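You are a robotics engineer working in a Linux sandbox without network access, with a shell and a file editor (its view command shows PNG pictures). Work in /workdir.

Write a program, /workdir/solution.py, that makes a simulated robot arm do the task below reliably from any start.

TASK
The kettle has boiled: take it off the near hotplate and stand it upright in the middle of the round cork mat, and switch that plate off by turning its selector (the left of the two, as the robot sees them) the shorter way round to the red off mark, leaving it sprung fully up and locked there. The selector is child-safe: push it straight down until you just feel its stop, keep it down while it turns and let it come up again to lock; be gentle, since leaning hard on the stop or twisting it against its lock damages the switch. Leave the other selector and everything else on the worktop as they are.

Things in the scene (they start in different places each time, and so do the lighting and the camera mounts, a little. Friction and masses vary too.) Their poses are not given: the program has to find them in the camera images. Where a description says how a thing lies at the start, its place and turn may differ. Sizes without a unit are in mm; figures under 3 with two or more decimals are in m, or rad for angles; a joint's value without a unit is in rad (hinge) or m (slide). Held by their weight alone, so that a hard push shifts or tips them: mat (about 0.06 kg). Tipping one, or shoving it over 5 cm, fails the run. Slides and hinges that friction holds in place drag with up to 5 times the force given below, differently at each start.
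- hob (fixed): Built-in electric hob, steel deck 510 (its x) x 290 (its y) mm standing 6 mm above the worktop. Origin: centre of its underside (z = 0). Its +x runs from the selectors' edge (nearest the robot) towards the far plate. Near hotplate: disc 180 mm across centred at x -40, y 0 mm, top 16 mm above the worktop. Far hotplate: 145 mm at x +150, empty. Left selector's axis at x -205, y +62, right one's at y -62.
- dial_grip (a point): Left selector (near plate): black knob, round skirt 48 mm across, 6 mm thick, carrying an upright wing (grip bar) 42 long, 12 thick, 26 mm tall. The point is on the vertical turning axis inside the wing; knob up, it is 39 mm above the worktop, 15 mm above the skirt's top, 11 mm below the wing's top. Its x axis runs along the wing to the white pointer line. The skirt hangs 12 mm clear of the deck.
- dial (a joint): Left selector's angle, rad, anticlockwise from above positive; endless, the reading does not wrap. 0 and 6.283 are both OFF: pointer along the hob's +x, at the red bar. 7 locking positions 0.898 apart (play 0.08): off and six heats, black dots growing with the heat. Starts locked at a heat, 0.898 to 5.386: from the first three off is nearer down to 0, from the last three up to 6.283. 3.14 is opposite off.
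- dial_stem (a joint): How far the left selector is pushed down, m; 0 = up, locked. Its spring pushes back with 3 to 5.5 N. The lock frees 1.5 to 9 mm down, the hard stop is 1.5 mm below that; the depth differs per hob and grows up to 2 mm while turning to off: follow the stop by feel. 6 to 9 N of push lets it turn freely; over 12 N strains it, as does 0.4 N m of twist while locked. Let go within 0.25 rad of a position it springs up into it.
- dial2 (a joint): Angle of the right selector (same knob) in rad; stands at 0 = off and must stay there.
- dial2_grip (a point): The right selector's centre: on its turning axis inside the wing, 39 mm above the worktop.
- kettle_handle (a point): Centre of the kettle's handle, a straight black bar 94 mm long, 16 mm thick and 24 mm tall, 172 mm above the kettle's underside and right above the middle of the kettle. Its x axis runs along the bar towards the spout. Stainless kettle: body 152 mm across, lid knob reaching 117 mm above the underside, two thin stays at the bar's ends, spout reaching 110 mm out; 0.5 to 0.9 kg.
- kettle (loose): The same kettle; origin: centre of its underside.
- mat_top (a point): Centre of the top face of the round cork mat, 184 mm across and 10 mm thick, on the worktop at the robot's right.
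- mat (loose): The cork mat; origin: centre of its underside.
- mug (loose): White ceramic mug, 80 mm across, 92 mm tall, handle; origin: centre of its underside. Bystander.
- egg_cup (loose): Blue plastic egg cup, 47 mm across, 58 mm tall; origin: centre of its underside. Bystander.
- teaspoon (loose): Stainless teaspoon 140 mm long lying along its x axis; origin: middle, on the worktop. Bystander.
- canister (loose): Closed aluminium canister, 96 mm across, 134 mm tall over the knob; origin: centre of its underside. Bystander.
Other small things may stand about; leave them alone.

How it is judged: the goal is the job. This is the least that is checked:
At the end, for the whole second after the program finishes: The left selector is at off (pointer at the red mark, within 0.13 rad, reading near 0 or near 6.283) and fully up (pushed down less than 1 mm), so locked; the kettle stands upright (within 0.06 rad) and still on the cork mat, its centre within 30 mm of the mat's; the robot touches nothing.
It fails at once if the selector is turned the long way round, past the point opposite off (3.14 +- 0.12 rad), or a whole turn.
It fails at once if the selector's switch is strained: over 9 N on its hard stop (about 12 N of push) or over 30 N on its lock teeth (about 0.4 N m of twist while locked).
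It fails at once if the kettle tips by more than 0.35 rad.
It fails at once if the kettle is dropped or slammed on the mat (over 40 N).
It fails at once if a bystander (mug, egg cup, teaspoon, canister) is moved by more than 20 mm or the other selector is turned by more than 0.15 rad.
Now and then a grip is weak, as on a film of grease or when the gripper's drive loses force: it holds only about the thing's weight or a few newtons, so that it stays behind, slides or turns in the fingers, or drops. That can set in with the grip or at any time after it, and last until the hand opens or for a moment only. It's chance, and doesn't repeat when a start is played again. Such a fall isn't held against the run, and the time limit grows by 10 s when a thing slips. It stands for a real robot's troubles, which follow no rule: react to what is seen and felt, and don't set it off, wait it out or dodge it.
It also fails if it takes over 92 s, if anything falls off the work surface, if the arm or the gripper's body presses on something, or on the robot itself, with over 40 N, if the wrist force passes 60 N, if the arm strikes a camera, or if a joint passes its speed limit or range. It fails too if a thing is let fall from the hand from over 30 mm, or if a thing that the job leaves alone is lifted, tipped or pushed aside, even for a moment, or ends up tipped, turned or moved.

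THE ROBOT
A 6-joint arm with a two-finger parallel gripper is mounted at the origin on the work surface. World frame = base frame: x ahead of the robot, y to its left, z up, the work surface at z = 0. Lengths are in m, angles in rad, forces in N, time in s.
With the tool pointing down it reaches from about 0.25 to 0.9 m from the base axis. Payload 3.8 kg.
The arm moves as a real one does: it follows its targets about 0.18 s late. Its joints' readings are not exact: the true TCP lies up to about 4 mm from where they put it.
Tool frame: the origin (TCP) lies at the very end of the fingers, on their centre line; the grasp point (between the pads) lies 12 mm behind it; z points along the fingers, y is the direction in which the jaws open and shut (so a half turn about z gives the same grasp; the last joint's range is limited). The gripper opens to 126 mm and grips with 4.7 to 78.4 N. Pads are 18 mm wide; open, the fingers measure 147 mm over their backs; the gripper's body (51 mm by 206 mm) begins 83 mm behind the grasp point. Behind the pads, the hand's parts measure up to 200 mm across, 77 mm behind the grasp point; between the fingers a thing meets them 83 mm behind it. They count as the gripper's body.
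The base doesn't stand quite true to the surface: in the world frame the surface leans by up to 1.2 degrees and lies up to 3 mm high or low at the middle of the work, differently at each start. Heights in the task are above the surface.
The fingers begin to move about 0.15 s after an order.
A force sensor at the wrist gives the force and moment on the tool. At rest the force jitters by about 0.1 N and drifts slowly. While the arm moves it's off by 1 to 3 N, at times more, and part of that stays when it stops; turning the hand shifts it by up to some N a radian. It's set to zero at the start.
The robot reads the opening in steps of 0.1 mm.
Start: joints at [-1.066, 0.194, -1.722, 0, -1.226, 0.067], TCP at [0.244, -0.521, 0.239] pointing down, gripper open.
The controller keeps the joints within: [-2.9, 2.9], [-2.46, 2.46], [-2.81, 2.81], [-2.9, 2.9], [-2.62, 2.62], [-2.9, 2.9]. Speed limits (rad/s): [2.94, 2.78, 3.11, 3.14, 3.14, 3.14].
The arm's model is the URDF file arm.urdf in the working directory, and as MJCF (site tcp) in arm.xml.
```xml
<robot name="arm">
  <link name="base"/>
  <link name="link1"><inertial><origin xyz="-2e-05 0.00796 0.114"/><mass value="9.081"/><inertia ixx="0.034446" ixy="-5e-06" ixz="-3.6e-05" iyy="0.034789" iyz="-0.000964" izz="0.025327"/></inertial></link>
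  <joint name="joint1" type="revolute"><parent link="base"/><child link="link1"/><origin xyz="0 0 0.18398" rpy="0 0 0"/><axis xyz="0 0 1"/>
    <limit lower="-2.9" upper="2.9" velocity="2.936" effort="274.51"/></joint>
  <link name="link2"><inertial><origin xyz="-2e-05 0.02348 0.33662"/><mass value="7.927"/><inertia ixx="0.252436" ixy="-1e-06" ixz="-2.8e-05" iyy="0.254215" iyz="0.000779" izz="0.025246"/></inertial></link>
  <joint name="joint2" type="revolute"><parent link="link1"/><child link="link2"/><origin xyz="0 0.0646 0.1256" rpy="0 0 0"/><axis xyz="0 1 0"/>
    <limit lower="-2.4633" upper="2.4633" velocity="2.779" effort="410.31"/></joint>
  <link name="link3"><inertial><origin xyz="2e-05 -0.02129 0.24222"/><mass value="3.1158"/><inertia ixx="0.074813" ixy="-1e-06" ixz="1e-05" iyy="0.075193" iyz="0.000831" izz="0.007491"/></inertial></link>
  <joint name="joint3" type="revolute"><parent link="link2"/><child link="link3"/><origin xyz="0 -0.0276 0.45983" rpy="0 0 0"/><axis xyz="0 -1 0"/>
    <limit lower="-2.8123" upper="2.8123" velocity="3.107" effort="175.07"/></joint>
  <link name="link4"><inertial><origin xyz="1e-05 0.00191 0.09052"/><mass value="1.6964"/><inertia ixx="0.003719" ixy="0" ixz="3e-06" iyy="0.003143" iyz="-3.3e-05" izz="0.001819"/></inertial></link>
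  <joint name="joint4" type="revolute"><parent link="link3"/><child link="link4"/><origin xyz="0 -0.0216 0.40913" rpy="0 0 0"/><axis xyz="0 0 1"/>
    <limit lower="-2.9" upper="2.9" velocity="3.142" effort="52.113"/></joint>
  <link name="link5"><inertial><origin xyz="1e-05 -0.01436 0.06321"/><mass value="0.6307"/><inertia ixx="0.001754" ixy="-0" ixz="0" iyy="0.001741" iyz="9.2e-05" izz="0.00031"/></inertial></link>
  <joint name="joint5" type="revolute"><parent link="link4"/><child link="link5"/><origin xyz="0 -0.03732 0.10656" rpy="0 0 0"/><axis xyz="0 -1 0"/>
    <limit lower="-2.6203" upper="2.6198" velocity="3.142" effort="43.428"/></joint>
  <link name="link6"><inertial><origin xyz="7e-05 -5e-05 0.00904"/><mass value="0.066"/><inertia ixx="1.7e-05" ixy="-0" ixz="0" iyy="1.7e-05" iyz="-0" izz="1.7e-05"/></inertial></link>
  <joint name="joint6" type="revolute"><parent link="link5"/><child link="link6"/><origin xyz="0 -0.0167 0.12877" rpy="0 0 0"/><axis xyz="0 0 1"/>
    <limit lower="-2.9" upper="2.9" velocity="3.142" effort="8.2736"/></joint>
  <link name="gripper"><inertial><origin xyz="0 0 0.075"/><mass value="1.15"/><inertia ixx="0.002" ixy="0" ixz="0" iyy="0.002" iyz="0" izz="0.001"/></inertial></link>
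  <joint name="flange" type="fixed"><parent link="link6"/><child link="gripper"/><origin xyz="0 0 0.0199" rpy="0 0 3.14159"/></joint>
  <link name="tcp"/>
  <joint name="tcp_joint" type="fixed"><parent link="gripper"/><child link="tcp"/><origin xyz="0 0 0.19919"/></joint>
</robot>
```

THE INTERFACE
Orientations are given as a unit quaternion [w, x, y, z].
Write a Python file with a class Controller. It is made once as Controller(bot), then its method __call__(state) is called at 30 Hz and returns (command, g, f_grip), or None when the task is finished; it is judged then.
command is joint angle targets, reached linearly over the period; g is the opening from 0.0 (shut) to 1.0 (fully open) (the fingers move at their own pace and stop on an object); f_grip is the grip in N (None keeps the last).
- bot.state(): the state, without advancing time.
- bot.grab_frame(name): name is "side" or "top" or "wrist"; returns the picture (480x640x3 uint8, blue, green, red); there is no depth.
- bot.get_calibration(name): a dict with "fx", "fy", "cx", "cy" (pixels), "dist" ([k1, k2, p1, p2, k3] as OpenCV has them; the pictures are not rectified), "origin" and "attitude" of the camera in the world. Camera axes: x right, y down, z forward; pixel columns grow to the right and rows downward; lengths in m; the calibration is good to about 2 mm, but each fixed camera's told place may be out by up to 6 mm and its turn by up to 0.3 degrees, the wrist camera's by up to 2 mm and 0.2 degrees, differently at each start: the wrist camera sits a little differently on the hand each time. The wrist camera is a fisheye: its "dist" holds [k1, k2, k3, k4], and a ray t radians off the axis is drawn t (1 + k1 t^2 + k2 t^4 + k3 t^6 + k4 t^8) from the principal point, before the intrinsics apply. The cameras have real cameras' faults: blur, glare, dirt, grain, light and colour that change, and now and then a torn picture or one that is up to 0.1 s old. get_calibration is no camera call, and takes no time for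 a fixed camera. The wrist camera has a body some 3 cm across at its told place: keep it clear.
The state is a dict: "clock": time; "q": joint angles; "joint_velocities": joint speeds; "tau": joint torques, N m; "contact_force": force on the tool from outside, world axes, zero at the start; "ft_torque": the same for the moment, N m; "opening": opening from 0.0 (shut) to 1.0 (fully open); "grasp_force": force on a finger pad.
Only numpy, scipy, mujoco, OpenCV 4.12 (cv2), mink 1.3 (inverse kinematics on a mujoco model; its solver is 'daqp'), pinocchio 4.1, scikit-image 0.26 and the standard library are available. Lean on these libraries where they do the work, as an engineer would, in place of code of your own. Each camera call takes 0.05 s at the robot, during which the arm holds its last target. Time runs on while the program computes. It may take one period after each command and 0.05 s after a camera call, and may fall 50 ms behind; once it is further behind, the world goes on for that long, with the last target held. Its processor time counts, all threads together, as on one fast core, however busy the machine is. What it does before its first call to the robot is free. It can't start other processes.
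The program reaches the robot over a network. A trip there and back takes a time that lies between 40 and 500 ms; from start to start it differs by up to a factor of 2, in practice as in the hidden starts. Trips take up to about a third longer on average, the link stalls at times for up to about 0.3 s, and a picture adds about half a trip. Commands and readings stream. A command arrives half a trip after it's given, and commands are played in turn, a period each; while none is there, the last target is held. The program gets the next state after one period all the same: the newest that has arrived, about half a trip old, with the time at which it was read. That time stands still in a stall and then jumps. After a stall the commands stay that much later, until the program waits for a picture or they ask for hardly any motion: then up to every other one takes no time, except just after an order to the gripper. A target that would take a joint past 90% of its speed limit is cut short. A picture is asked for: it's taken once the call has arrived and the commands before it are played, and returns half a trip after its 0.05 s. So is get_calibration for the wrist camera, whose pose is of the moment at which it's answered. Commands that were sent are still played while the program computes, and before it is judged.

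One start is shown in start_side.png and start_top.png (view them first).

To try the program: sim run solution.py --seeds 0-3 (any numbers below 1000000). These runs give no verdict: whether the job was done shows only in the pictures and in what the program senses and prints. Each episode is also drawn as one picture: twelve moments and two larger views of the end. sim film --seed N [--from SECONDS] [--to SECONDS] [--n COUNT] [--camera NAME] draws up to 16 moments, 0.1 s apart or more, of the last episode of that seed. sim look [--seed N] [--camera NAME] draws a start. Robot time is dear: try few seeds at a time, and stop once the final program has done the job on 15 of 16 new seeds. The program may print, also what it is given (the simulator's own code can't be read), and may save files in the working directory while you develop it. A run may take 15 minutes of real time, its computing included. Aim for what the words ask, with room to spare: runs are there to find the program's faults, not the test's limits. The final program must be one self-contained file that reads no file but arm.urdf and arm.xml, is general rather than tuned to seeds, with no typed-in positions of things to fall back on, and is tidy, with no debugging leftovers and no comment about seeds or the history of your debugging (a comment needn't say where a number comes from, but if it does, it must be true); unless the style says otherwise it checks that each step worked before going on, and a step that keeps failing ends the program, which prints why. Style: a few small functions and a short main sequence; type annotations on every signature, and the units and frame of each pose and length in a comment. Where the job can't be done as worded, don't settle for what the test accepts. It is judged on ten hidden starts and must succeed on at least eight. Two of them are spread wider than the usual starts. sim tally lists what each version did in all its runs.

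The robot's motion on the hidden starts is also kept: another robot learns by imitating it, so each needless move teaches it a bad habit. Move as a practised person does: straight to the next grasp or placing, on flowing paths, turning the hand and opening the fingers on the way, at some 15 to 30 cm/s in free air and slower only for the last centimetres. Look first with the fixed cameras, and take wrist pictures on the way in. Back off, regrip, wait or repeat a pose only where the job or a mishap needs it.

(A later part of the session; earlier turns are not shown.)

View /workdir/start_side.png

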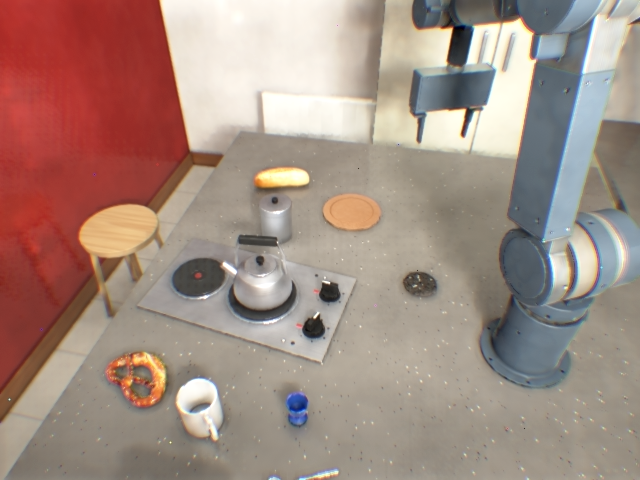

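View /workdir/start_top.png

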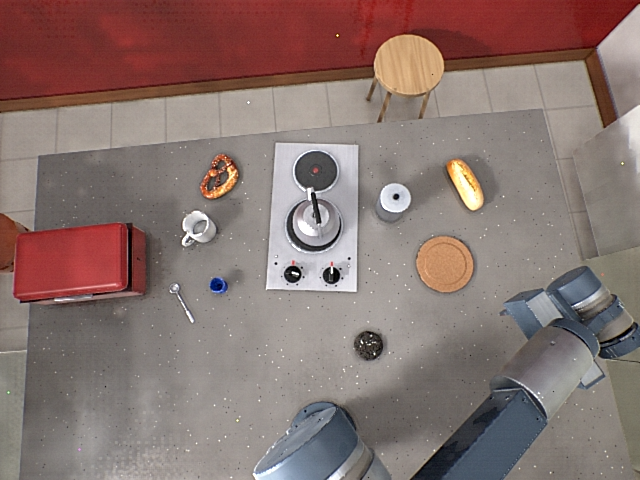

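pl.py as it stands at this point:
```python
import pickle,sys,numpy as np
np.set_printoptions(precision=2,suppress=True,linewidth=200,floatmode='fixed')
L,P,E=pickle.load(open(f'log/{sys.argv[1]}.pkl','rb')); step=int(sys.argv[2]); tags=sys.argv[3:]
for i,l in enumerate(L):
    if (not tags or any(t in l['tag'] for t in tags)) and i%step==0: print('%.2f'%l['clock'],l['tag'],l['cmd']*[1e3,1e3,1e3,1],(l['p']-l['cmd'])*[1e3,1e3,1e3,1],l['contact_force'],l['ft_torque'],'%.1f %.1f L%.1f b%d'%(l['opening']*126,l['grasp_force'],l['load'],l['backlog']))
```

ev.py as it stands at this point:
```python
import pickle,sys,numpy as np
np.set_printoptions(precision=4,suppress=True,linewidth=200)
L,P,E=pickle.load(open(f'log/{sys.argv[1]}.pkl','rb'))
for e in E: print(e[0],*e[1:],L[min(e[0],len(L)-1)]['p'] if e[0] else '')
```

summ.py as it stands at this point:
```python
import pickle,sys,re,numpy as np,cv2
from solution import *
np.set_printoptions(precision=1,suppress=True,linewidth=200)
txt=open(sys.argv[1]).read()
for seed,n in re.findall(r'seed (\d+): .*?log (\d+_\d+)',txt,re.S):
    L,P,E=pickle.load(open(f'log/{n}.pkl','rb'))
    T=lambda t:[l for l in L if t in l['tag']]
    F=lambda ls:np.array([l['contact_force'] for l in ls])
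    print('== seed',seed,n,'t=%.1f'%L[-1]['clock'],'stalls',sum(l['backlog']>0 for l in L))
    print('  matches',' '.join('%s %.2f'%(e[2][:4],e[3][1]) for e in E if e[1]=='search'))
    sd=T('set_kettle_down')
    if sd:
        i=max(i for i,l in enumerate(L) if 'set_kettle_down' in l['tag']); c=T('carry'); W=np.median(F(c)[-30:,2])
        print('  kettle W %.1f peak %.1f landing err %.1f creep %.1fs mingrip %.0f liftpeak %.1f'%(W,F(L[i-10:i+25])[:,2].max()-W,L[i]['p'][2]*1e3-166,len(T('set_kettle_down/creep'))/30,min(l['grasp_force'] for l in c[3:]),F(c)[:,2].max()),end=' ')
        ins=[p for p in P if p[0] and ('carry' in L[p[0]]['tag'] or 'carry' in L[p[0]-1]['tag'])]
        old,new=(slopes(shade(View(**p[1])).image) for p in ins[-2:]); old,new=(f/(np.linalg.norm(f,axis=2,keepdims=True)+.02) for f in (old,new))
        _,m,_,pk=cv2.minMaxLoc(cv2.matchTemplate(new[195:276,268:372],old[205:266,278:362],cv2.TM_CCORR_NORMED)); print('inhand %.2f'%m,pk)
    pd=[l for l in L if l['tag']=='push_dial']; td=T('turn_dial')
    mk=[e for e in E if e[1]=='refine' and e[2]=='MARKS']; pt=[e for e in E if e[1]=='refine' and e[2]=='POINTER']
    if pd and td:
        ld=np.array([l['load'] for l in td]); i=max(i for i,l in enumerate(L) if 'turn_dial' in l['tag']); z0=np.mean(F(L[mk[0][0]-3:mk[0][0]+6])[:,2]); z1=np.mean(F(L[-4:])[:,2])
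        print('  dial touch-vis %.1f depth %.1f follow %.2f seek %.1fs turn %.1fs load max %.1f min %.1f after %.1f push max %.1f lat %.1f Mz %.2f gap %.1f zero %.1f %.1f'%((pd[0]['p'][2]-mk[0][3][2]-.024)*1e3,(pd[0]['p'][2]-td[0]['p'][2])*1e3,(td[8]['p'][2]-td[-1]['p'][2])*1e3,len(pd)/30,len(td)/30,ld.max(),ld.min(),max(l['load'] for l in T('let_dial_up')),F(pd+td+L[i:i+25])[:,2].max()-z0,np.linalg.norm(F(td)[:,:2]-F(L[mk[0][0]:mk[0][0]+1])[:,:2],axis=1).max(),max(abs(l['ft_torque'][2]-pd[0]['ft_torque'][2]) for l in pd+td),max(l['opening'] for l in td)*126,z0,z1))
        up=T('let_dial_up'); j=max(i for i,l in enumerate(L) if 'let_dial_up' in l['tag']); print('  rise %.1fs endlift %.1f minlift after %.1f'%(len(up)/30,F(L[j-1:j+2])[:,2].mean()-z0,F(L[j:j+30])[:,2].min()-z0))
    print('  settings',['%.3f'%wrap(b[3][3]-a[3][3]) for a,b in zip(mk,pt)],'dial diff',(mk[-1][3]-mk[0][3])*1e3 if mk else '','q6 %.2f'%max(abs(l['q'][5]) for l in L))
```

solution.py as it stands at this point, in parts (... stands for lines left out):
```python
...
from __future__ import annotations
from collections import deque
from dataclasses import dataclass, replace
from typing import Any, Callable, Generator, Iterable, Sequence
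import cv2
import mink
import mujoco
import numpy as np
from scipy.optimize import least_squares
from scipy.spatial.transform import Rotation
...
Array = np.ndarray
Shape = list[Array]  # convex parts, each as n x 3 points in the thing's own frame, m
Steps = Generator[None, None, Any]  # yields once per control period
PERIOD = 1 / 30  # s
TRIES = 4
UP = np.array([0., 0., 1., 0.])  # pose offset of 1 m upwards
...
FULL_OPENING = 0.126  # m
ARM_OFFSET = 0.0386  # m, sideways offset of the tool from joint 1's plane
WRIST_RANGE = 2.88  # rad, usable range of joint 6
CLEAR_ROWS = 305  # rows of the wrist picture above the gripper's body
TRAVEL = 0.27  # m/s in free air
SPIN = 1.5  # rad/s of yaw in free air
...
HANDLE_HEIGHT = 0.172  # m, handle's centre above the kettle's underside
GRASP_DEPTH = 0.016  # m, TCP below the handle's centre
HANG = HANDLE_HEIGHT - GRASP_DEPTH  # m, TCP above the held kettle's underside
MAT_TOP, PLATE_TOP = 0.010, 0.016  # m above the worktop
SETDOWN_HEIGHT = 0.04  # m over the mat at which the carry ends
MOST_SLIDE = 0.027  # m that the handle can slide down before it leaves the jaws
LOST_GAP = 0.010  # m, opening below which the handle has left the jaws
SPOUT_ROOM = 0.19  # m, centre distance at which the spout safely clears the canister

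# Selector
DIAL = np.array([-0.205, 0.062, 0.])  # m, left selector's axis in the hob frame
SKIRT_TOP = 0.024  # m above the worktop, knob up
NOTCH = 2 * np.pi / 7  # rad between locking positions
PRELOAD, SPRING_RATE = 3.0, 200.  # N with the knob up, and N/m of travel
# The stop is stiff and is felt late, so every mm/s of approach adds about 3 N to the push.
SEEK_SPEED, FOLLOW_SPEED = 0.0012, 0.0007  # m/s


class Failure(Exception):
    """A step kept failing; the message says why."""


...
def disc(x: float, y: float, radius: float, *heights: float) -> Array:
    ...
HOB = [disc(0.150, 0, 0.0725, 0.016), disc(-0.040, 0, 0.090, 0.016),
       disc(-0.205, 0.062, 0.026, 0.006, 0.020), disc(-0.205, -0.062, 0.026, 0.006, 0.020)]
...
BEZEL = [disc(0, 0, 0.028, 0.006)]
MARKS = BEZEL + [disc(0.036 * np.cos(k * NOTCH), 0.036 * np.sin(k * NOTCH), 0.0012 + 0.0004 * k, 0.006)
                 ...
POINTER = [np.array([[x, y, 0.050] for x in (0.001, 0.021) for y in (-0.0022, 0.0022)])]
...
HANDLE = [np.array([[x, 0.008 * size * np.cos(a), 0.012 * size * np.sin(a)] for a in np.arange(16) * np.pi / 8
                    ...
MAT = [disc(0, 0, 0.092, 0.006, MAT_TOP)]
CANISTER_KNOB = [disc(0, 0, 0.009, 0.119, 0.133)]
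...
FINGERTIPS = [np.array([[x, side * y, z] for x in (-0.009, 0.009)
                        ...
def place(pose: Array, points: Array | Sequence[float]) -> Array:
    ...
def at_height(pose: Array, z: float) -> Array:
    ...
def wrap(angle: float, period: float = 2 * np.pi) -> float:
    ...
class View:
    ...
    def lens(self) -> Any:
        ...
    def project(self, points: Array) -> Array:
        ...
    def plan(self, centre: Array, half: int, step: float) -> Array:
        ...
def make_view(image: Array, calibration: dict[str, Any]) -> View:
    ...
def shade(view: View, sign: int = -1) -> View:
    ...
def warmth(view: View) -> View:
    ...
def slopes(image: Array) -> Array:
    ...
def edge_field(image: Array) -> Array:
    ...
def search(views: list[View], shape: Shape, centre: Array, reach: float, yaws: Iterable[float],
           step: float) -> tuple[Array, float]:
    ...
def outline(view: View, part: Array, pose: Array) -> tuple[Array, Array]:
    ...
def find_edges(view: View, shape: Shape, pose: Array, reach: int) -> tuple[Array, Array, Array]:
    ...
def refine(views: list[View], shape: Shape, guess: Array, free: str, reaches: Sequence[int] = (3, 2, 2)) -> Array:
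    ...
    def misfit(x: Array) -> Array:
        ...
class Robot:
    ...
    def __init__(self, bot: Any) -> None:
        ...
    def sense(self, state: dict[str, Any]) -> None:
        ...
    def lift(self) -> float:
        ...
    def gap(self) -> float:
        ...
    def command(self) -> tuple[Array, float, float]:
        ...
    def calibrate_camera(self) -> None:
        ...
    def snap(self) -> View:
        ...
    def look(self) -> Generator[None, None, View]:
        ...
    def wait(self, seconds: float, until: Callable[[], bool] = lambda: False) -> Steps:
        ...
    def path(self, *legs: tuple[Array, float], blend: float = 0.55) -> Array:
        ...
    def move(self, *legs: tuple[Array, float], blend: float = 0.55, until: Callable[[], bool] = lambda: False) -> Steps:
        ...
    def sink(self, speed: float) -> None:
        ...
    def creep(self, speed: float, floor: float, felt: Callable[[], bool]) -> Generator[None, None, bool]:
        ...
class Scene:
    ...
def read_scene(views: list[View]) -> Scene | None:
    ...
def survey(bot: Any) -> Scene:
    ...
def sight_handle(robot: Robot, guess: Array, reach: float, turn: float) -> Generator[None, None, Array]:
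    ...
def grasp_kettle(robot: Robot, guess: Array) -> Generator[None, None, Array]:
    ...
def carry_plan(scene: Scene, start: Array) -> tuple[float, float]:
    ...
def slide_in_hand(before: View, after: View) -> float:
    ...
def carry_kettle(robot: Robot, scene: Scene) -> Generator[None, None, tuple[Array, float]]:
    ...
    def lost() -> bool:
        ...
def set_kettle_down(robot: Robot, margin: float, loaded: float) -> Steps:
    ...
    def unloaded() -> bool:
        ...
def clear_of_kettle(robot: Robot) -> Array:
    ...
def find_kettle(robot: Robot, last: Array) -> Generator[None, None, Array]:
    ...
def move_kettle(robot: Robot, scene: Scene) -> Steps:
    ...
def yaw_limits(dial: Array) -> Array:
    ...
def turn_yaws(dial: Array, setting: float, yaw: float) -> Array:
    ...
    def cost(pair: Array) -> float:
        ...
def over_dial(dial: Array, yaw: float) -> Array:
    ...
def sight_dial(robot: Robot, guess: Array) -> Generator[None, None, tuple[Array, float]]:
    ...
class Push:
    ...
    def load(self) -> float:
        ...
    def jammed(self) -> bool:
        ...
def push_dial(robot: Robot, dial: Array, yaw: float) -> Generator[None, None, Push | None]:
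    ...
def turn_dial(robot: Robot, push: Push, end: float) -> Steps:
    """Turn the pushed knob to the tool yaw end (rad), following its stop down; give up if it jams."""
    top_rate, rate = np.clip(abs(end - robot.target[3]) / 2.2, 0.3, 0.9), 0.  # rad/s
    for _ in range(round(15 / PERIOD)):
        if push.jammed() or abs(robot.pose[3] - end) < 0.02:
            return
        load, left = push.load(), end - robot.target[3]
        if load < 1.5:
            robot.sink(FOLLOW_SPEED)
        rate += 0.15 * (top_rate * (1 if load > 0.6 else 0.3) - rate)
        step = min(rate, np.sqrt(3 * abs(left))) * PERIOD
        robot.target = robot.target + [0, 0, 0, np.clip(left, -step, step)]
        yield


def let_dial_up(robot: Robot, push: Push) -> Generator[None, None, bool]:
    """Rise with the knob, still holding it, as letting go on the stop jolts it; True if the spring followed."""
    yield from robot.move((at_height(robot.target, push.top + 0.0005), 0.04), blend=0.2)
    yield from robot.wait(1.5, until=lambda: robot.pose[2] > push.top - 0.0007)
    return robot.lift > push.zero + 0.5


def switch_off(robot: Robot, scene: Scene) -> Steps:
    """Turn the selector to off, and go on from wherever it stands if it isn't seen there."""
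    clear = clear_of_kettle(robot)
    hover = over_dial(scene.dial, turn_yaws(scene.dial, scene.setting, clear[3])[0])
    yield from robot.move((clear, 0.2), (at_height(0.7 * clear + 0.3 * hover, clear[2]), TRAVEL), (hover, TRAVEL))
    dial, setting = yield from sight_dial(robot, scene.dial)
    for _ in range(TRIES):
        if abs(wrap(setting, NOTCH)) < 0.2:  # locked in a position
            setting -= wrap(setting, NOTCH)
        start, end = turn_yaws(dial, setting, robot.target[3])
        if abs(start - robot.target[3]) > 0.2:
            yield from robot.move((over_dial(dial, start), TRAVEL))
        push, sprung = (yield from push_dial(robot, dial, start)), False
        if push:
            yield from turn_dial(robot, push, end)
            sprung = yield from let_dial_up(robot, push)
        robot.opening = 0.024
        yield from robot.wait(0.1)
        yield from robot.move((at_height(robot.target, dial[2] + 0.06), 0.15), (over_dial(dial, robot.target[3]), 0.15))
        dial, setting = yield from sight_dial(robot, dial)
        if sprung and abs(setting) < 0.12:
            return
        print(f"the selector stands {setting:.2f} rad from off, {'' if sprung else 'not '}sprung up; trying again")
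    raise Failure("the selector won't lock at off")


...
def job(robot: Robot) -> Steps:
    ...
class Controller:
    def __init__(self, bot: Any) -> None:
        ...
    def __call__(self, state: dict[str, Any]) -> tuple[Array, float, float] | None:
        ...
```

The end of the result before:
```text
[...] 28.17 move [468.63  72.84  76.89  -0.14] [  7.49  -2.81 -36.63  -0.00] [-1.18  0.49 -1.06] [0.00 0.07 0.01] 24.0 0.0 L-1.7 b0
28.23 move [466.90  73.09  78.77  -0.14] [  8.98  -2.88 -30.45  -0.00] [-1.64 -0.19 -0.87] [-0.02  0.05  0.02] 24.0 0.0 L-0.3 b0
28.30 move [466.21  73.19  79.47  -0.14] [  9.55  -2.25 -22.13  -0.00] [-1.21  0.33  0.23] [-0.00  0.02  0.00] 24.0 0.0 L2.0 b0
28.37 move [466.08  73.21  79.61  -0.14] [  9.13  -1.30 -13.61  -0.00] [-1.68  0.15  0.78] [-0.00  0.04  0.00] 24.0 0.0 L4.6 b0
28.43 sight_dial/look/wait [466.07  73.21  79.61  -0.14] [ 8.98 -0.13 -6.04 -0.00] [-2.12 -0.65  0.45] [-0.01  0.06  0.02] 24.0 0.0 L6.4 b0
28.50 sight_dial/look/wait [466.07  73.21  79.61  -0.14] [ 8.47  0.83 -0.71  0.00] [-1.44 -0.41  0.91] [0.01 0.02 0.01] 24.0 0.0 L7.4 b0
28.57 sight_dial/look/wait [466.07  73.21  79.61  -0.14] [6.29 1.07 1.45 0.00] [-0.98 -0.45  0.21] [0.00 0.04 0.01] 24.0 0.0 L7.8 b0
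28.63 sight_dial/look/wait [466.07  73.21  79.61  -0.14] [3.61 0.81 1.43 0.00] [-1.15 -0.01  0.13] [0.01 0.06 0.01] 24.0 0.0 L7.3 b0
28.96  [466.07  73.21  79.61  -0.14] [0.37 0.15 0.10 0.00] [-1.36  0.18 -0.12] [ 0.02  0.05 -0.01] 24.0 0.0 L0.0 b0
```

```bash
cd /workdir; python pl.py 19093_211 2 | awk '$1>21.8&&$1<26' | cut -c1-170; python pl.py 19102_18 3 | awk '($1>5.9&&$1<8)||($1>16.5&&$1<19)' | cut -c1-170; python ev.py 19102_18 | grep -e HAND -e 'refine MAT'; python - <<'E'
import pickle,cv2,numpy as np
L,P,E=pickle.load(open('/workdir/log/19102_18.pkl','rb'))
cv2.imwrite('/workdir/pics/o.png',np.hstack([cv2.resize(p[1]['image'][125:305,245:395],None,fx=3,fy=3,interpolation=cv2.INTER_CUBIC) for p in P[2:6]]))
E
```

View /workdir/pics/o.png

```text
21.82 push_dial [493.54 155.78  23.39  -1.03] [-0.39 -0.22  0.42 -0.00] [-7.43 -0.75  4.20] [-0.16  1.65 -0.01] 12.1 7.9 L0.0 b0
21.88 push_dial [493.54 155.78  23.31  -1.03] [-0.40 -0.22  0.43 -0.00] [-6.94 -0.69  4.45] [-0.14  1.57  0.01] 12.1 7.9 L-0.2 b0
21.96 push_dial [493.54 155.78  23.23  -1.03] [-0.41 -0.22  0.44 -0.00] [-6.63 -0.04  4.14] [-0.09  1.45  0.00] 12.1 7.9 L-0.2 b0
22.02 push_dial [493.54 155.78  23.15  -1.03] [-0.41 -0.22  0.46 -0.00] [-6.99 -0.34  4.46] [-0.11  1.52 -0.01] 12.1 7.9 L-0.2 b0
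22.09 push_dial [493.54 155.78  23.07  -1.03] [-0.38 -0.21  0.45 -0.00] [-7.92 -0.57  4.38] [-0.16  1.68 -0.02] 12.1 7.9 L-0.1 b0
22.16 push_dial [493.54 155.78  22.99  -1.03] [-0.40 -0.22  0.45 -0.00] [-7.49 -0.24  4.41] [-0.11  1.57  0.00] 12.1 7.9 L-0.1 b0
22.23 push_dial [493.54 155.78  22.91  -1.03] [-0.42 -0.23  0.47 -0.00] [-6.88 -0.25  4.41] [-0.09  1.49 -0.01] 12.1 7.9 L-0.0 b0
22.28 push_dial [493.54 155.78  22.83  -1.03] [-0.38 -0.22  0.50 -0.00] [-7.47 -0.25  4.80] [-0.13  1.66  0.00] 12.1 8.0 L0.1 b0
22.36 push_dial [493.54 155.78  22.75  -1.03] [-0.38 -0.21  0.49 -0.00] [-8.38 -0.35  5.54] [-0.14  1.76 -0.01] 12.1 8.0 L0.5 b0
22.42 push_dial [493.54 155.78  22.75  -1.03] [-0.39 -0.22  0.45 -0.00] [-8.16 -0.32  5.90] [-0.09  1.74  0.00] 12.1 8.1 L1.1 b0
22.48 push_dial [493.54 155.78  22.75  -1.03] [-0.40 -0.22  0.41 -0.00] [-8.11 -0.03  6.35] [-0.08  1.70  0.00] 12.1 8.1 L1.4 b0
22.56 push_dial [493.54 155.78  22.75  -1.03] [-0.41 -0.22  0.37 -0.00] [-7.99  0.20  6.80] [-0.04  1.69 -0.00] 12.1 8.1 L1.8 b0
22.62 push_dial [493.54 155.78  22.75  -1.03] [-0.42 -0.22  0.34 -0.00] [-7.65  0.22  7.14] [-0.01  1.65 -0.00] 12.1 8.1 L2.1 b0
22.68 turn_dial [493.54 155.78  22.75  -1.03] [-0.37 -0.20  0.27 -0.00] [-9.46 -0.02  7.68] [-0.08  1.98 -0.00] 12.1 8.3 L2.6 b0
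22.76 turn_dial [493.54 155.78  22.75  -1.02] [-0.37 -0.20  0.25 -0.01] [-9.23  0.08  7.99] [-0.08  1.96 -0.02] 12.1 8.4 L3.0 b0
22.82 turn_dial [493.54 155.78  22.75  -1.00] [-0.37 -0.20  0.24 -0.03] [-9.31  0.07  8.02] [-0.07  1.97 -0.01] 12.1 8.4 L3.2 b0
22.88 turn_dial [493.54 155.78  22.75  -0.98] [-0.37 -0.20  0.24 -0.04] [-9.36  0.10  8.25] [-0.08  1.97 -0.01] 12.1 8.4 L3.3 b0
22.95 turn_dial [493.54 155.78  22.75  -0.96] [-0.37 -0.20  0.24 -0.06] [-9.26  0.24  8.27] [-0.07  1.95 -0.02] 12.1 8.4 L3.4 b0
23.02 turn_dial [493.54 155.78  22.75  -0.94] [-0.37 -0.20  0.24 -0.08] [-9.10  0.35  8.45] [-0.06  1.96 -0.01] 12.1 8.3 L3.4 b0
23.08 turn_dial [493.54 155.78  22.75  -0.92] [-0.37 -0.20  0.24 -0.10] [-9.04 -0.09  8.38] [-0.07  1.96 -0.00] 12.1 8.3 L3.5 b0
23.15 turn_dial [493.54 155.78  22.75  -0.89] [-0.37 -0.20  0.24 -0.11] [-9.12 -0.18  8.01] [-0.07  1.94 -0.00] 12.1 8.3 L3.3 b0
23.23 turn_dial [493.54 155.78  22.75  -0.87] [-0.37 -0.20  0.24 -0.12] [-8.68 -0.47  8.82] [-0.08  1.94  0.01] 12.1 8.3 L3.5 b0
23.29 turn_dial [493.54 155.78  22.75  -0.84] [-0.37 -0.20  0.24 -0.13] [-8.75 -0.28  7.62] [-0.08  1.91  0.01] 12.1 8.3 L3.4 b0
23.35 turn_dial [493.54 155.78  22.75  -0.82] [-0.37 -0.20  0.23 -0.14] [-8.98 -0.17  8.06] [-0.08  1.90  0.01] 12.1 8.2 L3.0 b0
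23.42 turn_dial [493.54 155.78  22.75  -0.79] [-0.37 -0.20  0.23 -0.14] [-8.74 -0.00  7.62] [-0.05  1.87  0.00] 12.1 8.2 L3.0 b0
23.49 turn_dial [493.54 155.78  22.75  -0.76] [-0.37 -0.20  0.23 -0.14] [-9.03 -0.14  7.62] [-0.07  1.86  0.00] 12.1 8.2 L2.7 b0
23.55 turn_dial [493.54 155.78  22.75  -0.74] [-0.37 -0.20  0.23 -0.15] [-8.47  0.03  7.61] [-0.04  1.81 -0.01] 12.1 8.1 L2.6 b0
23.62 turn_dial [493.54 155.78  22.75  -0.71] [-0.36 -0.20  0.23 -0.15] [-8.12 -0.58  7.53] [-0.07  1.82  0.01] 12.1 8.1 L2.8 b0
23.68 turn_dial [493.54 155.78  22.75  -0.68] [-0.36 -0.20  0.23 -0.15] [-8.19 -0.29  7.19] [-0.05  1.77  0.00] 12.1 8.1 L2.4 b0
23.76 turn_dial [493.54 155.78  22.75  -0.65] [-0.36 -0.20  0.23 -0.15] [-7.98 -0.28  6.45] [-0.04  1.74  0.01] 12.1 8.1 L1.9 b0
23.82 turn_dial [493.54 155.78  22.75  -0.63] [-0.36 -0.20  0.23 -0.15] [-8.16  0.56  6.51] [-0.01  1.70 -0.02] 12.1 8.0 L1.7 b0
23.88 turn_dial [493.54 155.78  22.73  -0.60] [-0.36 -0.20  0.25 -0.15] [-7.99  0.08  6.00] [-0.05  1.69  0.02] 12.1 8.0 L1.4 b0
23.95 turn_dial [493.54 155.78  22.68  -0.57] [-0.35 -0.20  0.30 -0.15] [-8.01  0.18  5.92] [-0.03  1.69 -0.00] 12.1 8.0 L1.1 b0
24.02 turn_dial [493.54 155.78  22.64  -0.55] [-0.35 -0.19  0.35 -0.15] [-7.00  0.34  6.01] [-0.00  1.66 -0.00] 12.1 8.0 L1.1 b0
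24.09 turn_dial [493.54 155.78  22.59  -0.52] [-0.35 -0.20  0.39 -0.15] [-7.34 -0.56  5.55] [-0.04  1.60 -0.01] 12.1 8.1 L0.9 b0
24.16 turn_dial [493.54 155.78  22.54  -0.49] [-0.35 -0.19  0.44 -0.15] [-7.37  0.03  6.07] [-0.02  1.61 -0.02] 12.1 8.1 L0.9 b0
24.22 turn_dial [493.54 155.78  22.50  -0.46] [-0.35 -0.19  0.49 -0.16] [-7.70 -0.04  5.40] [-0.00  1.57 -0.02] 12.1 8.0 L0.8 b0
24.28 turn_dial [493.54 155.78  22.45  -0.44] [-0.28 -0.17  0.51 -0.16] [-8.37 -1.11  5.63] [-0.21  1.88 -0.01] 12.1 8.1 L0.7 b0
24.36 turn_dial [493.54 155.78  22.40  -0.41] [-0.29 -0.17  0.55 -0.15] [-8.44 -0.78  5.74] [-0.18  1.84 -0.00] 12.1 8.1 L0.7 b0
24.43 turn_dial [493.54 155.78  22.36  -0.38] [-0.28 -0.18  0.60 -0.15] [-8.72 -1.02  5.24] [-0.23  1.80  0.01] 12.1 8.1 L0.7 b0
24.48 turn_dial [493.54 155.78  22.31  -0.36] [-0.27 -0.17  0.65 -0.15] [-8.20 -1.15  4.91] [-0.25  1.76 -0.01] 11.9 8.1 L0.2 b0
24.55 turn_dial [493.54 155.78  22.26  -0.34] [-0.27 -0.17  0.70 -0.14] [-8.58 -0.70  5.12] [-0.22  1.74 -0.00] 11.9 8.1 L0.2 b0
24.62 turn_dial [493.54 155.78  22.22  -0.33] [-0.27 -0.17  0.74 -0.13] [-8.00 -0.34  5.39] [-0.23  1.69 -0.02] 11.9 8.1 L0.3 b0
24.68 turn_dial [493.54 155.78  22.17  -0.31] [-0.26 -0.17  0.79 -0.12] [-8.24 -0.21  4.81] [-0.20  1.67 -0.02] 11.9 8.1 L0.2 b0
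24.75 turn_dial [493.54 155.78  22.12  -0.30] [-0.25 -0.16  0.84 -0.10] [-8.06 -0.57  4.98] [-0.21  1.61 -0.03] 11.9 7.9 L0.1 b0
24.82 turn_dial [493.54 155.78  22.08  -0.29] [-0.20 -0.14  0.84 -0.09] [-9.77 -2.00  6.67] [-0.40  2.00 -0.01] 11.9 8.2 L0.7 b0
24.88 turn_dial [493.54 155.78  22.08  -0.27] [-0.24 -0.16  0.63 -0.09] [-8.32 -0.72  8.09] [-0.14  1.74 -0.02] 11.9 8.2 L2.4 b0
24.96 turn_dial [493.54 155.78  22.08  -0.25] [-0.25 -0.16  0.51 -0.09] [-8.23 -0.13  9.86] [-0.05  1.73 -0.01] 11.9 8.3 L4.2 b0
25.02 turn_dial [493.54 155.78  22.08  -0.23] [-0.23 -0.15  0.45 -0.09] [-9.59 -0.40  9.84] [-0.11  1.98 -0.02] 11.9 8.5 L4.9 b0
25.08 turn_dial [493.54 155.78  22.08  -0.21] [-0.23 -0.15  0.44 -0.10] [-9.27  0.05 10.20] [-0.09  1.97 -0.02] 11.9 8.4 L5.1 b0
25.16 turn_dial [493.54 155.78  22.08  -0.18] [-0.23 -0.14  0.42 -0.11] [-9.41  0.57 10.13] [-0.02  1.94 -0.03] 11.9 8.4 L5.3 b0
25.22 turn_dial [493.54 155.78  22.08  -0.16] [-0.22 -0.15  0.42 -0.12] [-9.31  0.29 10.19] [-0.03  1.89 -0.03] 11.9 8.4 L5.4 b0
25.28 turn_dial [493.54 155.78  22.08  -0.14] [-0.22 -0.14  0.42 -0.12] [-9.19  0.18 10.70] [ 0.01  1.89 -0.03] 11.9 8.5 L5.4 b0
25.36 turn_dial [493.54 155.78  22.08  -0.13] [-0.22 -0.14  0.41 -0.11] [-9.15  0.78 10.26] [ 0.07  1.85 -0.02] 11.9 8.5 L5.5 b0
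25.43 turn_dial [493.54 155.78  22.08  -0.13] [-0.21 -0.14  0.42 -0.09] [-8.84  1.00 10.16] [ 0.08  1.81 -0.04] 11.9 8.5 L5.2 b0
25.48 turn_dial [493.54 155.78  22.08  -0.13] [-0.21 -0.13  0.42 -0.07] [-8.83  0.69 10.19] [ 0.14  1.83 -0.03] 11.9 8.5 L5.1 b0
25.55 turn_dial [493.54 155.78  22.08  -0.13] [-0.20 -0.13  0.42 -0.05] [-8.67  1.06  9.65] [ 0.22  1.81 -0.03] 11.9 8.5 L4.8 b0
25.62 turn_dial [493.54 155.78  22.08  -0.13] [-0.20 -0.12  0.42 -0.03] [-8.90  1.00  9.48] [ 0.21  1.77 -0.03] 11.9 8.6 L4.6 b0
25.69 let_dial_up/move [493.54 155.78  22.45  -0.13] [-0.20 -0.12  0.05 -0.01] [-8.77  1.09  9.76] [ 0.25  1.75 -0.03] 11.9 8.7 L4.5 b0
25.76 let_dial_up/move [493.54 155.78  24.15  -0.13] [-0.19 -0.12 -1.65 -0.01] [-8.81  1.01  9.78] [ 0.27  1.76 -0.02] 11.9 8.7 L4.7 b0
25.82 let_dial_up/move [493.54 155.78  26.71  -0.13] [-0.19 -0.12 -4.20 -0.00] [-8.69  1.19  9.77] [ 0.28  1.77 -0.02] 11.9 8.7 L4.8 b0
25.89 let_dial_up/move [493.54 155.78  28.68  -0.13] [-0.19 -0.12 -6.18 -0.00] [-8.76  1.26  9.78] [ 0.28  1.77 -0.01] 11.9 8.7 L4.7 b0
25.95 let_dial_up/move [493.54 155.78  29.34  -0.13] [-0.19 -0.12 -6.83 -0.00] [-8.96  1.06  9.64] [ 0.29  1.77 -0.02] 11.9 8.7 L4.7 b0
6.23 carry_kettle/move [620.06 -12.24 172.05   0.30] [0.42 0.98 0.42 0.00] [ 0.51 -2.00  2.57] [-0.32 -0.08 -0.02] 15.6 55.0 L0.0 b0
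6.33 carry_kettle/move [620.06 -12.24 172.72   0.30] [ 0.40  0.97 -0.26  0.00] [ 0.86 -2.54  4.36] [-0.42 -0.14 -0.02] 15.6 55.0 L0.0 b0
6.43 carry_kettle/move [620.06 -12.24 175.39   0.30] [ 0.36  0.95 -2.95  0.00] [ 1.55 -3.62  7.68] [-0.62 -0.28 -0.01] 15.6 55.0 L0.0 b0
6.53 carry_kettle/move [620.06 -12.24 182.33   0.30] [ 0.36  0.95 -9.89  0.00] [ 1.67 -3.51  7.59] [-0.60 -0.29 -0.02] 15.6 55.0 L0.0 b0
6.62 carry_kettle/move [620.06 -12.24 194.97   0.30] [  0.35   0.95 -22.54   0.00] [ 1.58 -3.63  7.73] [-0.61 -0.29 -0.01] 15.6 55.0 L0.0 b0
6.72 carry_kettle/move [620.06 -12.24 212.35   0.30] [  0.25   0.97 -40.03   0.00] [ 1.06 -1.83  2.45] [-0.36 -0.20 -0.02] 15.7 39.6 L0.0 b0
6.83 carry_kettle/move [620.06 -12.24 232.00   0.30] [ -1.77   0.92 -59.31   0.00] [ 2.13 -0.17 -2.99] [-0.05 -0.38 -0.02] 15.7 39.3 L0.0 b0
6.92 carry_kettle/move [620.06 -12.24 252.00   0.30] [ -5.06   0.52 -73.11   0.00] [ 0.17  0.86 -8.95] [ 0.22 -0.04  0.01] 15.7 55.0 L0.0 b0
7.03 carry_kettle/move [620.06 -12.24 272.00   0.30] [ -3.89   0.06 -76.29   0.00] [ 0.02  1.24 -7.37] [ 0.05  0.07 -0.01] 15.7 55.0 L0.0 b0
7.12 carry_kettle/move [619.93 -12.61 291.71   0.30] [ -0.80   0.37 -74.31  -0.00] [ 1.52  0.47 -5.55] [ 0.00 -0.09 -0.01] 15.7 55.0 L0.0 b0
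7.22 carry_kettle/move [618.71 -16.25 308.86   0.30] [  1.07   4.01 -70.99  -0.00] [ 0.14  0.19 -6.22] [ 0.01  0.02 -0.00] 15.7 55.0 L0.0 b0
7.33 carry_kettle/move [614.98 -27.29 320.23   0.30] [  4.61  15.05 -61.12  -0.00] [-0.41  0.70 -7.04] [ 0.02  0.05 -0.01] 15.7 55.0 L0.0 b0
7.42 carry_kettle/move [608.44 -46.68 325.08   0.30] [ 11.16  34.41 -47.91   0.00] [-0.43 -0.33 -6.59] [0.08 0.04 0.00] 15.7 55.0 L0.0 b0
7.53 carry_kettle/move [600.20 -71.10 325.98   0.30] [ 19.22  56.71 -28.64   0.00] [ 0.62  0.76 -5.37] [ 0.19 -0.01  0.02] 15.7 55.0 L0.0 b0
7.62 carry_kettle/move [591.58 -96.66 326.00   0.30] [ 26.18  75.95 -14.91   0.00] [ 0.53  1.58 -5.01] [ 0.26 -0.03  0.01] 15.7 55.0 L0.0 b0
7.72 carry_kettle/move [ 582.95 -122.25  326.00    0.30] [30.28 87.14 -5.40  0.00] [-0.68  1.16 -7.91] [0.26 0.12 0.01] 15.7 55.0 L0.0 b0
7.83 carry_kettle/move [ 574.32 -147.83  326.00    0.30] [33.86 89.35  2.01  0.00] [ 0.59 -0.63 -5.11] [ 0.11 -0.15  0.01] 15.7 55.0 L0.0 b0
7.92 carry_kettle/move [ 565.68 -173.41  326.00    0.30] [35.05 92.23  3.63  0.00] [-0.69  0.12 -5.22] [ 0.05  0.04 -0.00] 15.7 55.0 L0.0 b0
16.51 set_kettle_down/creep [ 491.05 -394.64  164.50    0.30] [0.20 0.25 1.80 0.00] [ 0.32  0.21 -6.05] [0.01 0.05 0.01] 15.7 55.0 L0.0 b0
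16.62 set_kettle_down/creep [ 491.05 -394.64  164.00    0.30] [0.27 0.21 1.83 0.00] [ 0.15  0.53 -4.33] [ 0.03 -0.02  0.00] 15.7 55.0 L0.0 b0
16.71 set_kettle_down/wait [ 491.05 -394.64  163.83    0.30] [0.48 0.06 1.87 0.00] [ 0.79  0.55 -1.46] [ 0.20  0.01 -0.03] 15.7 55.0 L0.0 b0
16.81 wait [ 491.05 -394.64  163.83    0.30] [ 0.71 -0.09  1.77  0.00] [1.31 0.64 1.39] [ 0.36  0.03 -0.04] 15.7 55.0 L0.0 b0
16.91 wait [ 491.05 -394.64  163.83    0.30] [ 0.97 -0.27  1.65  0.00] [1.94 1.11 6.09] [ 0.60 -0.02 -0.05] 15.7 55.1 L0.0 b0
17.01 find_kettle/move [ 491.05 -394.64  163.99    0.30] [ 1.15 -0.39  1.42  0.00] [2.34 1.79 8.27] [ 0.75 -0.04 -0.07] 15.7 55.1 L0.0 b0
17.11 find_kettle/move [ 491.05 -394.64  166.24    0.30] [ 1.13 -0.43 -1.03  0.00] [ 0.20 -0.45 -0.48] [-0.11 -0.09 -0.01] 17.3 0.3 L0.0 b0
17.22 find_kettle/move [ 491.05 -394.64  173.96    0.30] [ 0.41  0.09 -9.86  0.00] [-0.20  0.35  0.04] [ 0.00 -0.01 -0.01] 36.4 0.0 L0.0 b0
17.31 find_kettle/move [ 491.00 -394.66  188.38    0.30] [  0.11   0.36 -24.83   0.00] [-0.08  0.23 -0.40] [ 0.01  0.02 -0.01] 56.5 0.0 L0.0 b0
17.41 find_kettle/move [ 489.97 -394.98  207.46    0.30] [  1.16   0.66 -43.88   0.00] [-0.17  0.38 -0.21] [-0.01  0.00 -0.00] 68.4 0.0 L0.0 b0
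17.51 find_kettle/move [ 485.80 -396.28  228.48    0.30] [  3.74   3.09 -64.77   0.00] [ 0.21  0.15 -1.64] [ 0.01 -0.02  0.01] 69.8 0.0 L0.0 b0
17.61 find_kettle/move [ 477.25 -398.94  250.62    0.30] [ 10.13   7.28 -79.24   0.00] [ 0.11  0.19 -0.92] [ 0.02  0.01 -0.00] 69.9 0.0 L0.0 b0
17.71 find_kettle/move [ 465.61 -402.57  273.19    0.30] [ 23.42   9.74 -82.55   0.00] [-0.02 -0.84 -0.96] [-0.02 -0.01  0.01] 69.9 0.0 L0.0 b0
17.81 find_kettle/move [ 454.61 -405.99  292.88    0.30] [ 34.56  11.95 -79.76   0.00] [0.95 0.74 0.10] [-0.01 -0.06 -0.02] 69.9 0.0 L0.0 b0
17.91 find_kettle/move [ 447.40 -408.24  305.72    0.30] [ 36.41  12.54 -71.07   0.00] [ 0.07 -0.35  0.45] [ 0.01 -0.05 -0.00] 69.9 0.0 L0.0 b0
18.01 find_kettle/move [ 444.41 -409.17  311.05    0.30] [ 29.98  10.61 -54.53   0.00] [-0.32 -0.42  0.53] [ 0.00 -0.01 -0.00] 70.1 0.0 L0.0 b0
18.12 find_kettle/move [ 443.88 -409.34  311.99    0.30] [ 19.01   6.78 -32.37   0.00] [0.39 0.76 0.27] [-0.01  0.02 -0.00] 70.1 0.0 L0.0 b0
18.21 find_kettle/sight_handle/look/wait [ 443.87 -409.34  312.00    0.30] [ 10.82   3.72 -16.51   0.00] [ 0.11 -0.36  0.56] [-0.02  0.04 -0.01] 70.1 0.0 L0.0 b0
18.31 find_kettle/sight_handle/look/wait [ 443.87 -409.34  312.00    0.30] [ 4.79  1.32 -5.76  0.00] [-0.33  0.51  1.03] [-0.01  0.04 -0.00] 70.1 0.0 L0.0 b0
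18.41 find_kettle/sight_handle/look/wait [ 443.87 -409.34  312.00    0.30] [ 1.74  0.38 -1.89  0.00] [-0.27  0.28  0.39] [-0.01  0.00 -0.00] 70.1 0.0 L0.0 b0
18.86 move [ 443.88 -408.68  312.00    0.30] [ 0.14 -0.51 -0.60 -0.00] [0.14 0.58 0.08] [-0.00  0.01  0.00] 70.1 0.0 L0.0 b0
18.95 move [ 443.91 -403.70  312.00    0.32] [ 0.19 -5.66  0.12 -0.02] [ 0.01  0.73 -0.10] [-0.01  0.01  0.00] 70.1 0.0 L0.0 b0
18.97 move [ 443.99 -390.29  312.00    0.36] [  0.10 -19.08   0.18  -0.07] [-0.03  0.79 -0.05] [-0.02 -0.00 -0.01] 70.1 0.0 L0.0 b2
0 search HANDLE (array([ 0.6349, -0.0076,  0.188 ,  0.2692]), 0.6045247316360474) 
0 refine HANDLE [ 0.6326 -0.0075  0.188   0.2734] 
0 refine MAT [ 0.5036 -0.3899  0.      0.    ] 
94 search HANDLE (array([ 0.6206, -0.0135,  0.188 ,  0.2734]), 0.678108811378479) [ 0.6178 -0.0122  0.2433  0.2723]
94 refine HANDLE [ 0.6201 -0.0122  0.188   0.2974] [ 0.6178 -0.0122  0.2433  0.2723]
493 search HANDLE (array([ 0.4997, -0.3947,  0.182 ,  0.2976]), 0.6873477697372437) [ 0.4438 -0.4088  0.3105  0.2981]
493 refine HANDLE [ 0.4989 -0.3938  0.182   0.2975] [ 0.4438 -0.4088  0.3105  0.2981]
```

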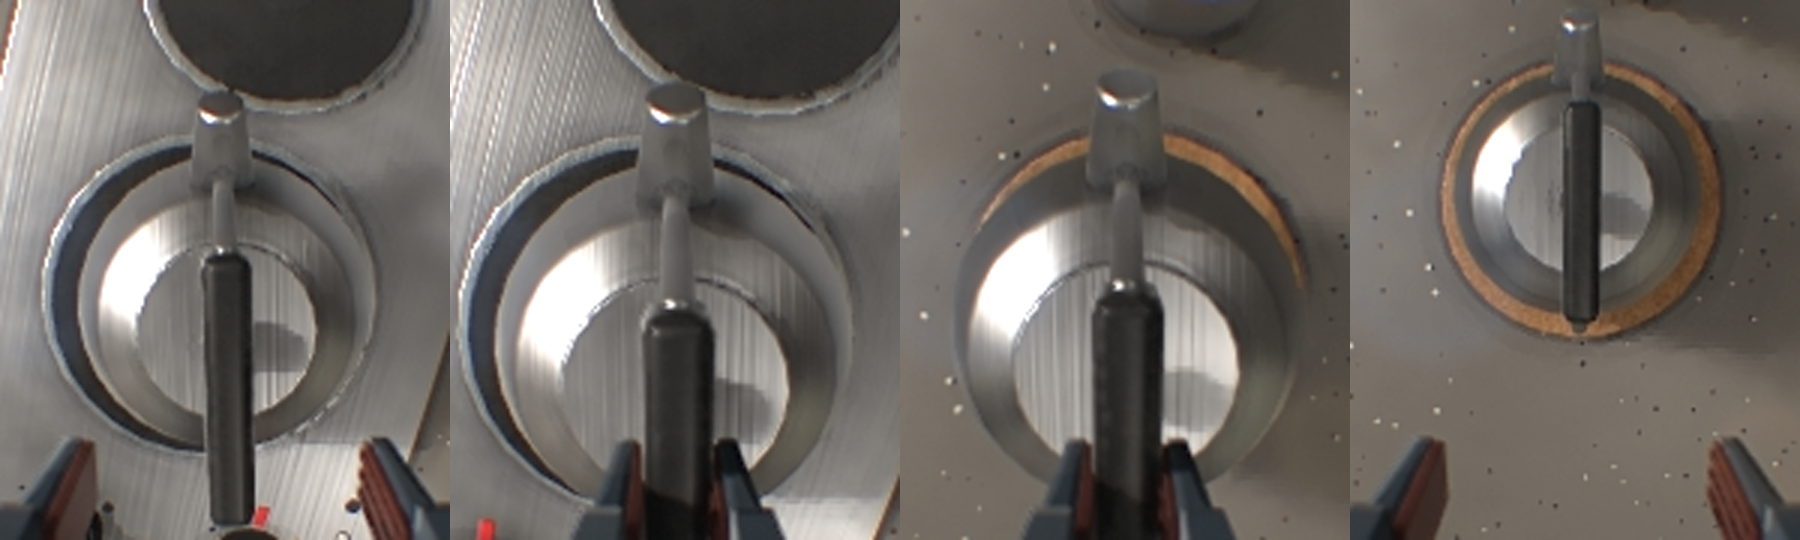

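```bash
cd /workdir; python - <<'E'
s=open('solution.py').read()
def rep(a,b,n=1):
    global s
    assert s.count(a)==n,a
    s=s.replace(a,b)
def between(a,b,new):
    global s
    i,j=s.index(a),s.index(b); s=s[:i]+new+s[j:]
rep('0.0012, 0.0007','0.0012, 0.0005')
between('''        if load < 1.5:
''','def switch_off','''        if load < 1.1:
            robot.sink(FOLLOW_SPEED)
        rate += 0.12 * (top_rate * (1 if load > 0.5 else 0.35) - rate)
        step = min(rate, np.sqrt(3 * abs(left))) * PERIOD
        if robot.backlog < 3:  # holding still after a stall lets the late commands catch up
            robot.target = robot.target + [0, 0, 0, np.clip(left, -step, step)]
        yield


def ease_off(robot: Robot) -> Steps:
    """Rise off the stop with the wing still held: letting go while on the stop would jolt it."""
    stop = robot.pose[2]  # m
    yield from robot.move((robot.target + UP * 0.005, 0.06), blend=0.15)
    for _ in robot.wait(1.2, until=lambda: robot.pose[2] > stop + 0.0004):
        robot.target = robot.target + UP * 0.01 * PERIOD
        yield


def leave_dial(robot: Robot, dial: Array, push: Push | None) -> Generator[None, None, bool]:
    """Open the jaws and withdraw; True if the pushed knob was felt to spring up after the fingertips."""
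    robot.opening, lifts = 0.024, []
    for _ in robot.move((at_height(robot.target, max(dial[2] + SKIRT_TOP + 0.003, robot.target[2])), 0.025),
                        (at_height(robot.target, dial[2] + 0.06), 0.15), (over_dial(dial, robot.target[3]), 0.15)):
        if push and push.top - 0.002 < robot.pose[2] < push.top + 0.002:
            lifts.append(robot.lift - push.zero)
        yield
    return max(lifts, default=0) > 1


''')
between('''        push, sprung = (yield''','''        dial, setting = yield from sight_dial(robot, dial)
        if sprung''','''        push = yield from push_dial(robot, dial, start)
        if push:
            yield from turn_dial(robot, push, end)
        yield from ease_off(robot)
        sprung = yield from leave_dial(robot, dial, push)
''')
open('solution.py','w').write(s)
t=open('summ.py').read()
t=t.replace("T('let_dial_up'))","T('ease_off'))")
i=t.index("        up=T("); j=t.index("    print('  settings'")
t=t[:i]+"""        lv=T('leave_dial'); top=pd[0]['p'][2]; print('  ease %.1fs'%(len(T('ease_off'))/30),'rise',' '.join('%.1f:%.1f/%.0f'%((l['p'][2]-top)*1e3,l['contact_force'][2]-z0,l['opening']*126) for l in lv[::2] if l['p'][2]<top+.008))\n"""+t[j:]
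open('summ.py','w').write(t)
E
cat solution.py devtail.py > dev.py; sim run dev.py --seeds 3,4,5,7 > out.txt; grep -v -e printed -e drawn out.txt; python summ.py out.txt
```

```text
seed 3: ran (33.29 s, 0.5 s of it while the program computed)
  peaks (forces smoothed over 0.04 s; joint_speed as a share of its limit): {'wrist_N': 14.48, 'joint_speed': 0.25}
    done: the kettle is on the mat and the plate is off
    log 19209_298
seed 4: ran (33.84 s, 0.45 s of it while the program computed)
  peaks (forces smoothed over 0.04 s; joint_speed as a share of its limit): {'wrist_N': 17.49, 'joint_speed': 0.19}
    the kettle slipped in the jaws
    done: the kettle is on the mat and the plate is off
    log 19220_107
seed 5: ran (30.36 s, 0.44 s of it while the program computed)
  peaks (forces smoothed over 0.04 s; joint_speed as a share of its limit): {'wrist_N': 10.81, 'joint_speed': 0.18}
    done: the kettle is on the mat and the plate is off
    log 19208_486
seed 7: ran (31.82 s, 0.43 s of it while the program computed)
  peaks (forces smoothed over 0.04 s; joint_speed as a share of its limit): {'wrist_N': 15.08, 'joint_speed': 0.25}
    done: the kettle is on the mat and the plate is off
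    log 19208_136
4 run
== seed 3 19209_298 t=31.8 stalls 3
  matches HOB 0.73 HOB 0.70 HOB 0.61 HAND 0.62 MAT 0.80 CANI 0.78 POIN 0.80 HAND 0.71 MARK 0.81 POIN 0.89 MARK 0.78 POIN 0.90
  kettle W -6.8 peak 18.5 landing err -4.7 creep 3.5s mingrip 55 liftpeak 6.3 inhand 0.82 (9, 10)
  dial touch-vis -0.0 depth 8.7 follow 1.19 seek 6.8s turn 3.7s load max 3.3 min -1.1 after 3.0 push max 8.8 lat 12.3 Mz 0.02 gap 12.2 zero -0.5 -0.3
  ease 0.6s rise -9.3:5.2/12 -8.7:4.7/12 -8.0:4.4/12 -7.4:4.5/12 -6.8:4.1/12 -6.4:5.1/14 -6.3:4.6/21 -5.6:4.2/23 -4.2:3.5/24 -1.9:2.7/24 1.3:-0.4/24 6.0:-0.5/24
  settings ['1.730', '0.027'] dial diff [ 0.6  1.2 -0.1  2.6] q6 1.56
== seed 4 19220_107 t=32.4 stalls 9
  matches HOB 0.76 HOB 0.71 HOB 0.60 HAND 0.64 MAT 0.80 CANI 0.78 POIN 0.81 HAND 0.71 HAND 0.70 MARK 0.77 POIN 0.88 MARK 0.77 POIN 0.89
  kettle W -6.8 peak 22.7 landing err 3.2 creep 2.0s mingrip 0 liftpeak 4.1 inhand 0.85 (10, 10)
  dial touch-vis -0.3 depth 6.8 follow 0.20 seek 5.1s turn 2.9s load max 4.7 min 1.0 after 1.1 push max 9.5 lat 7.6 Mz 0.04 gap 11.9 zero 0.1 0.2
  ease 0.6s rise -6.6:4.1/12 -5.5:3.2/12 -4.2:3.2/12 -3.0:3.0/12 -2.2:2.8/12 -1.7:3.0/12 -1.5:2.6/14 -1.2:2.5/21 -0.1:2.4/23 1.7:-0.2/24 5.1:-0.8/24
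  settings ['0.922', '-0.014'] dial diff [ 0.7  0.5  0.5 -3. ] q6 0.84
== seed 5 19208_486 t=28.9 stalls 3
  matches HOB 0.68 HOB 0.59 HOB 0.63 HAND 0.62 MAT 0.60 CANI 0.74 POIN 0.79 HAND 0.72 MARK 0.80 POIN 0.90 MARK 0.81 POIN 0.89
  kettle W -5.0 peak 15.2 landing err -6.3 creep 4.4s mingrip 55 liftpeak 6.2 inhand 0.73 (10, 9)
  dial touch-vis 0.1 depth 5.2 follow 0.33 seek 3.6s turn 2.9s load max 3.6 min 0.0 after 2.2 push max 8.1 lat 5.5 Mz 0.04 gap 12.1 zero 0.1 0.1
  ease 0.6s rise -5.2:3.7/12 -4.5:3.4/12 -3.8:3.7/12 -3.2:3.3/12 -2.6:3.1/12 -2.3:2.3/16 -1.4:2.3/22 0.7:0.0/24 4.3:-0.2/24
  settings ['0.856', '0.038'] dial diff [-0.2 -0.3 -0.1  2.6] q6 0.73
== seed 7 19208_136 t=30.4 stalls 17
  matches HOB 0.74 HOB 0.73 HOB 0.61 HAND 0.64 MAT 0.72 CANI 0.76 POIN 0.83 HAND 0.66 MARK 0.78 POIN 0.89 MARK 0.77 POIN 0.90
  kettle W -5.4 peak 20.2 landing err -9.4 creep 5.1s mingrip 55 liftpeak 6.9 inhand 0.83 (10, 10)
  dial touch-vis 0.6 depth 4.0 follow 1.01 seek 2.4s turn 3.9s load max 4.6 min -0.4 after 1.8 push max 8.7 lat 5.3 Mz 0.04 gap 12.1 zero 0.1 0.4
  ease 0.7s rise -4.4:3.4/12 -3.6:4.0/12 -3.1:3.4/12 -2.5:3.4/12 -1.8:3.1/12 -1.2:3.1/12 -1.1:2.6/16 -0.4:2.4/22 1.5:-0.6/24 5.1:-0.2/24
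  settings ['1.840', '0.045'] dial diff [-0.5  1.2 -0.9  3.9] q6 1.39
```

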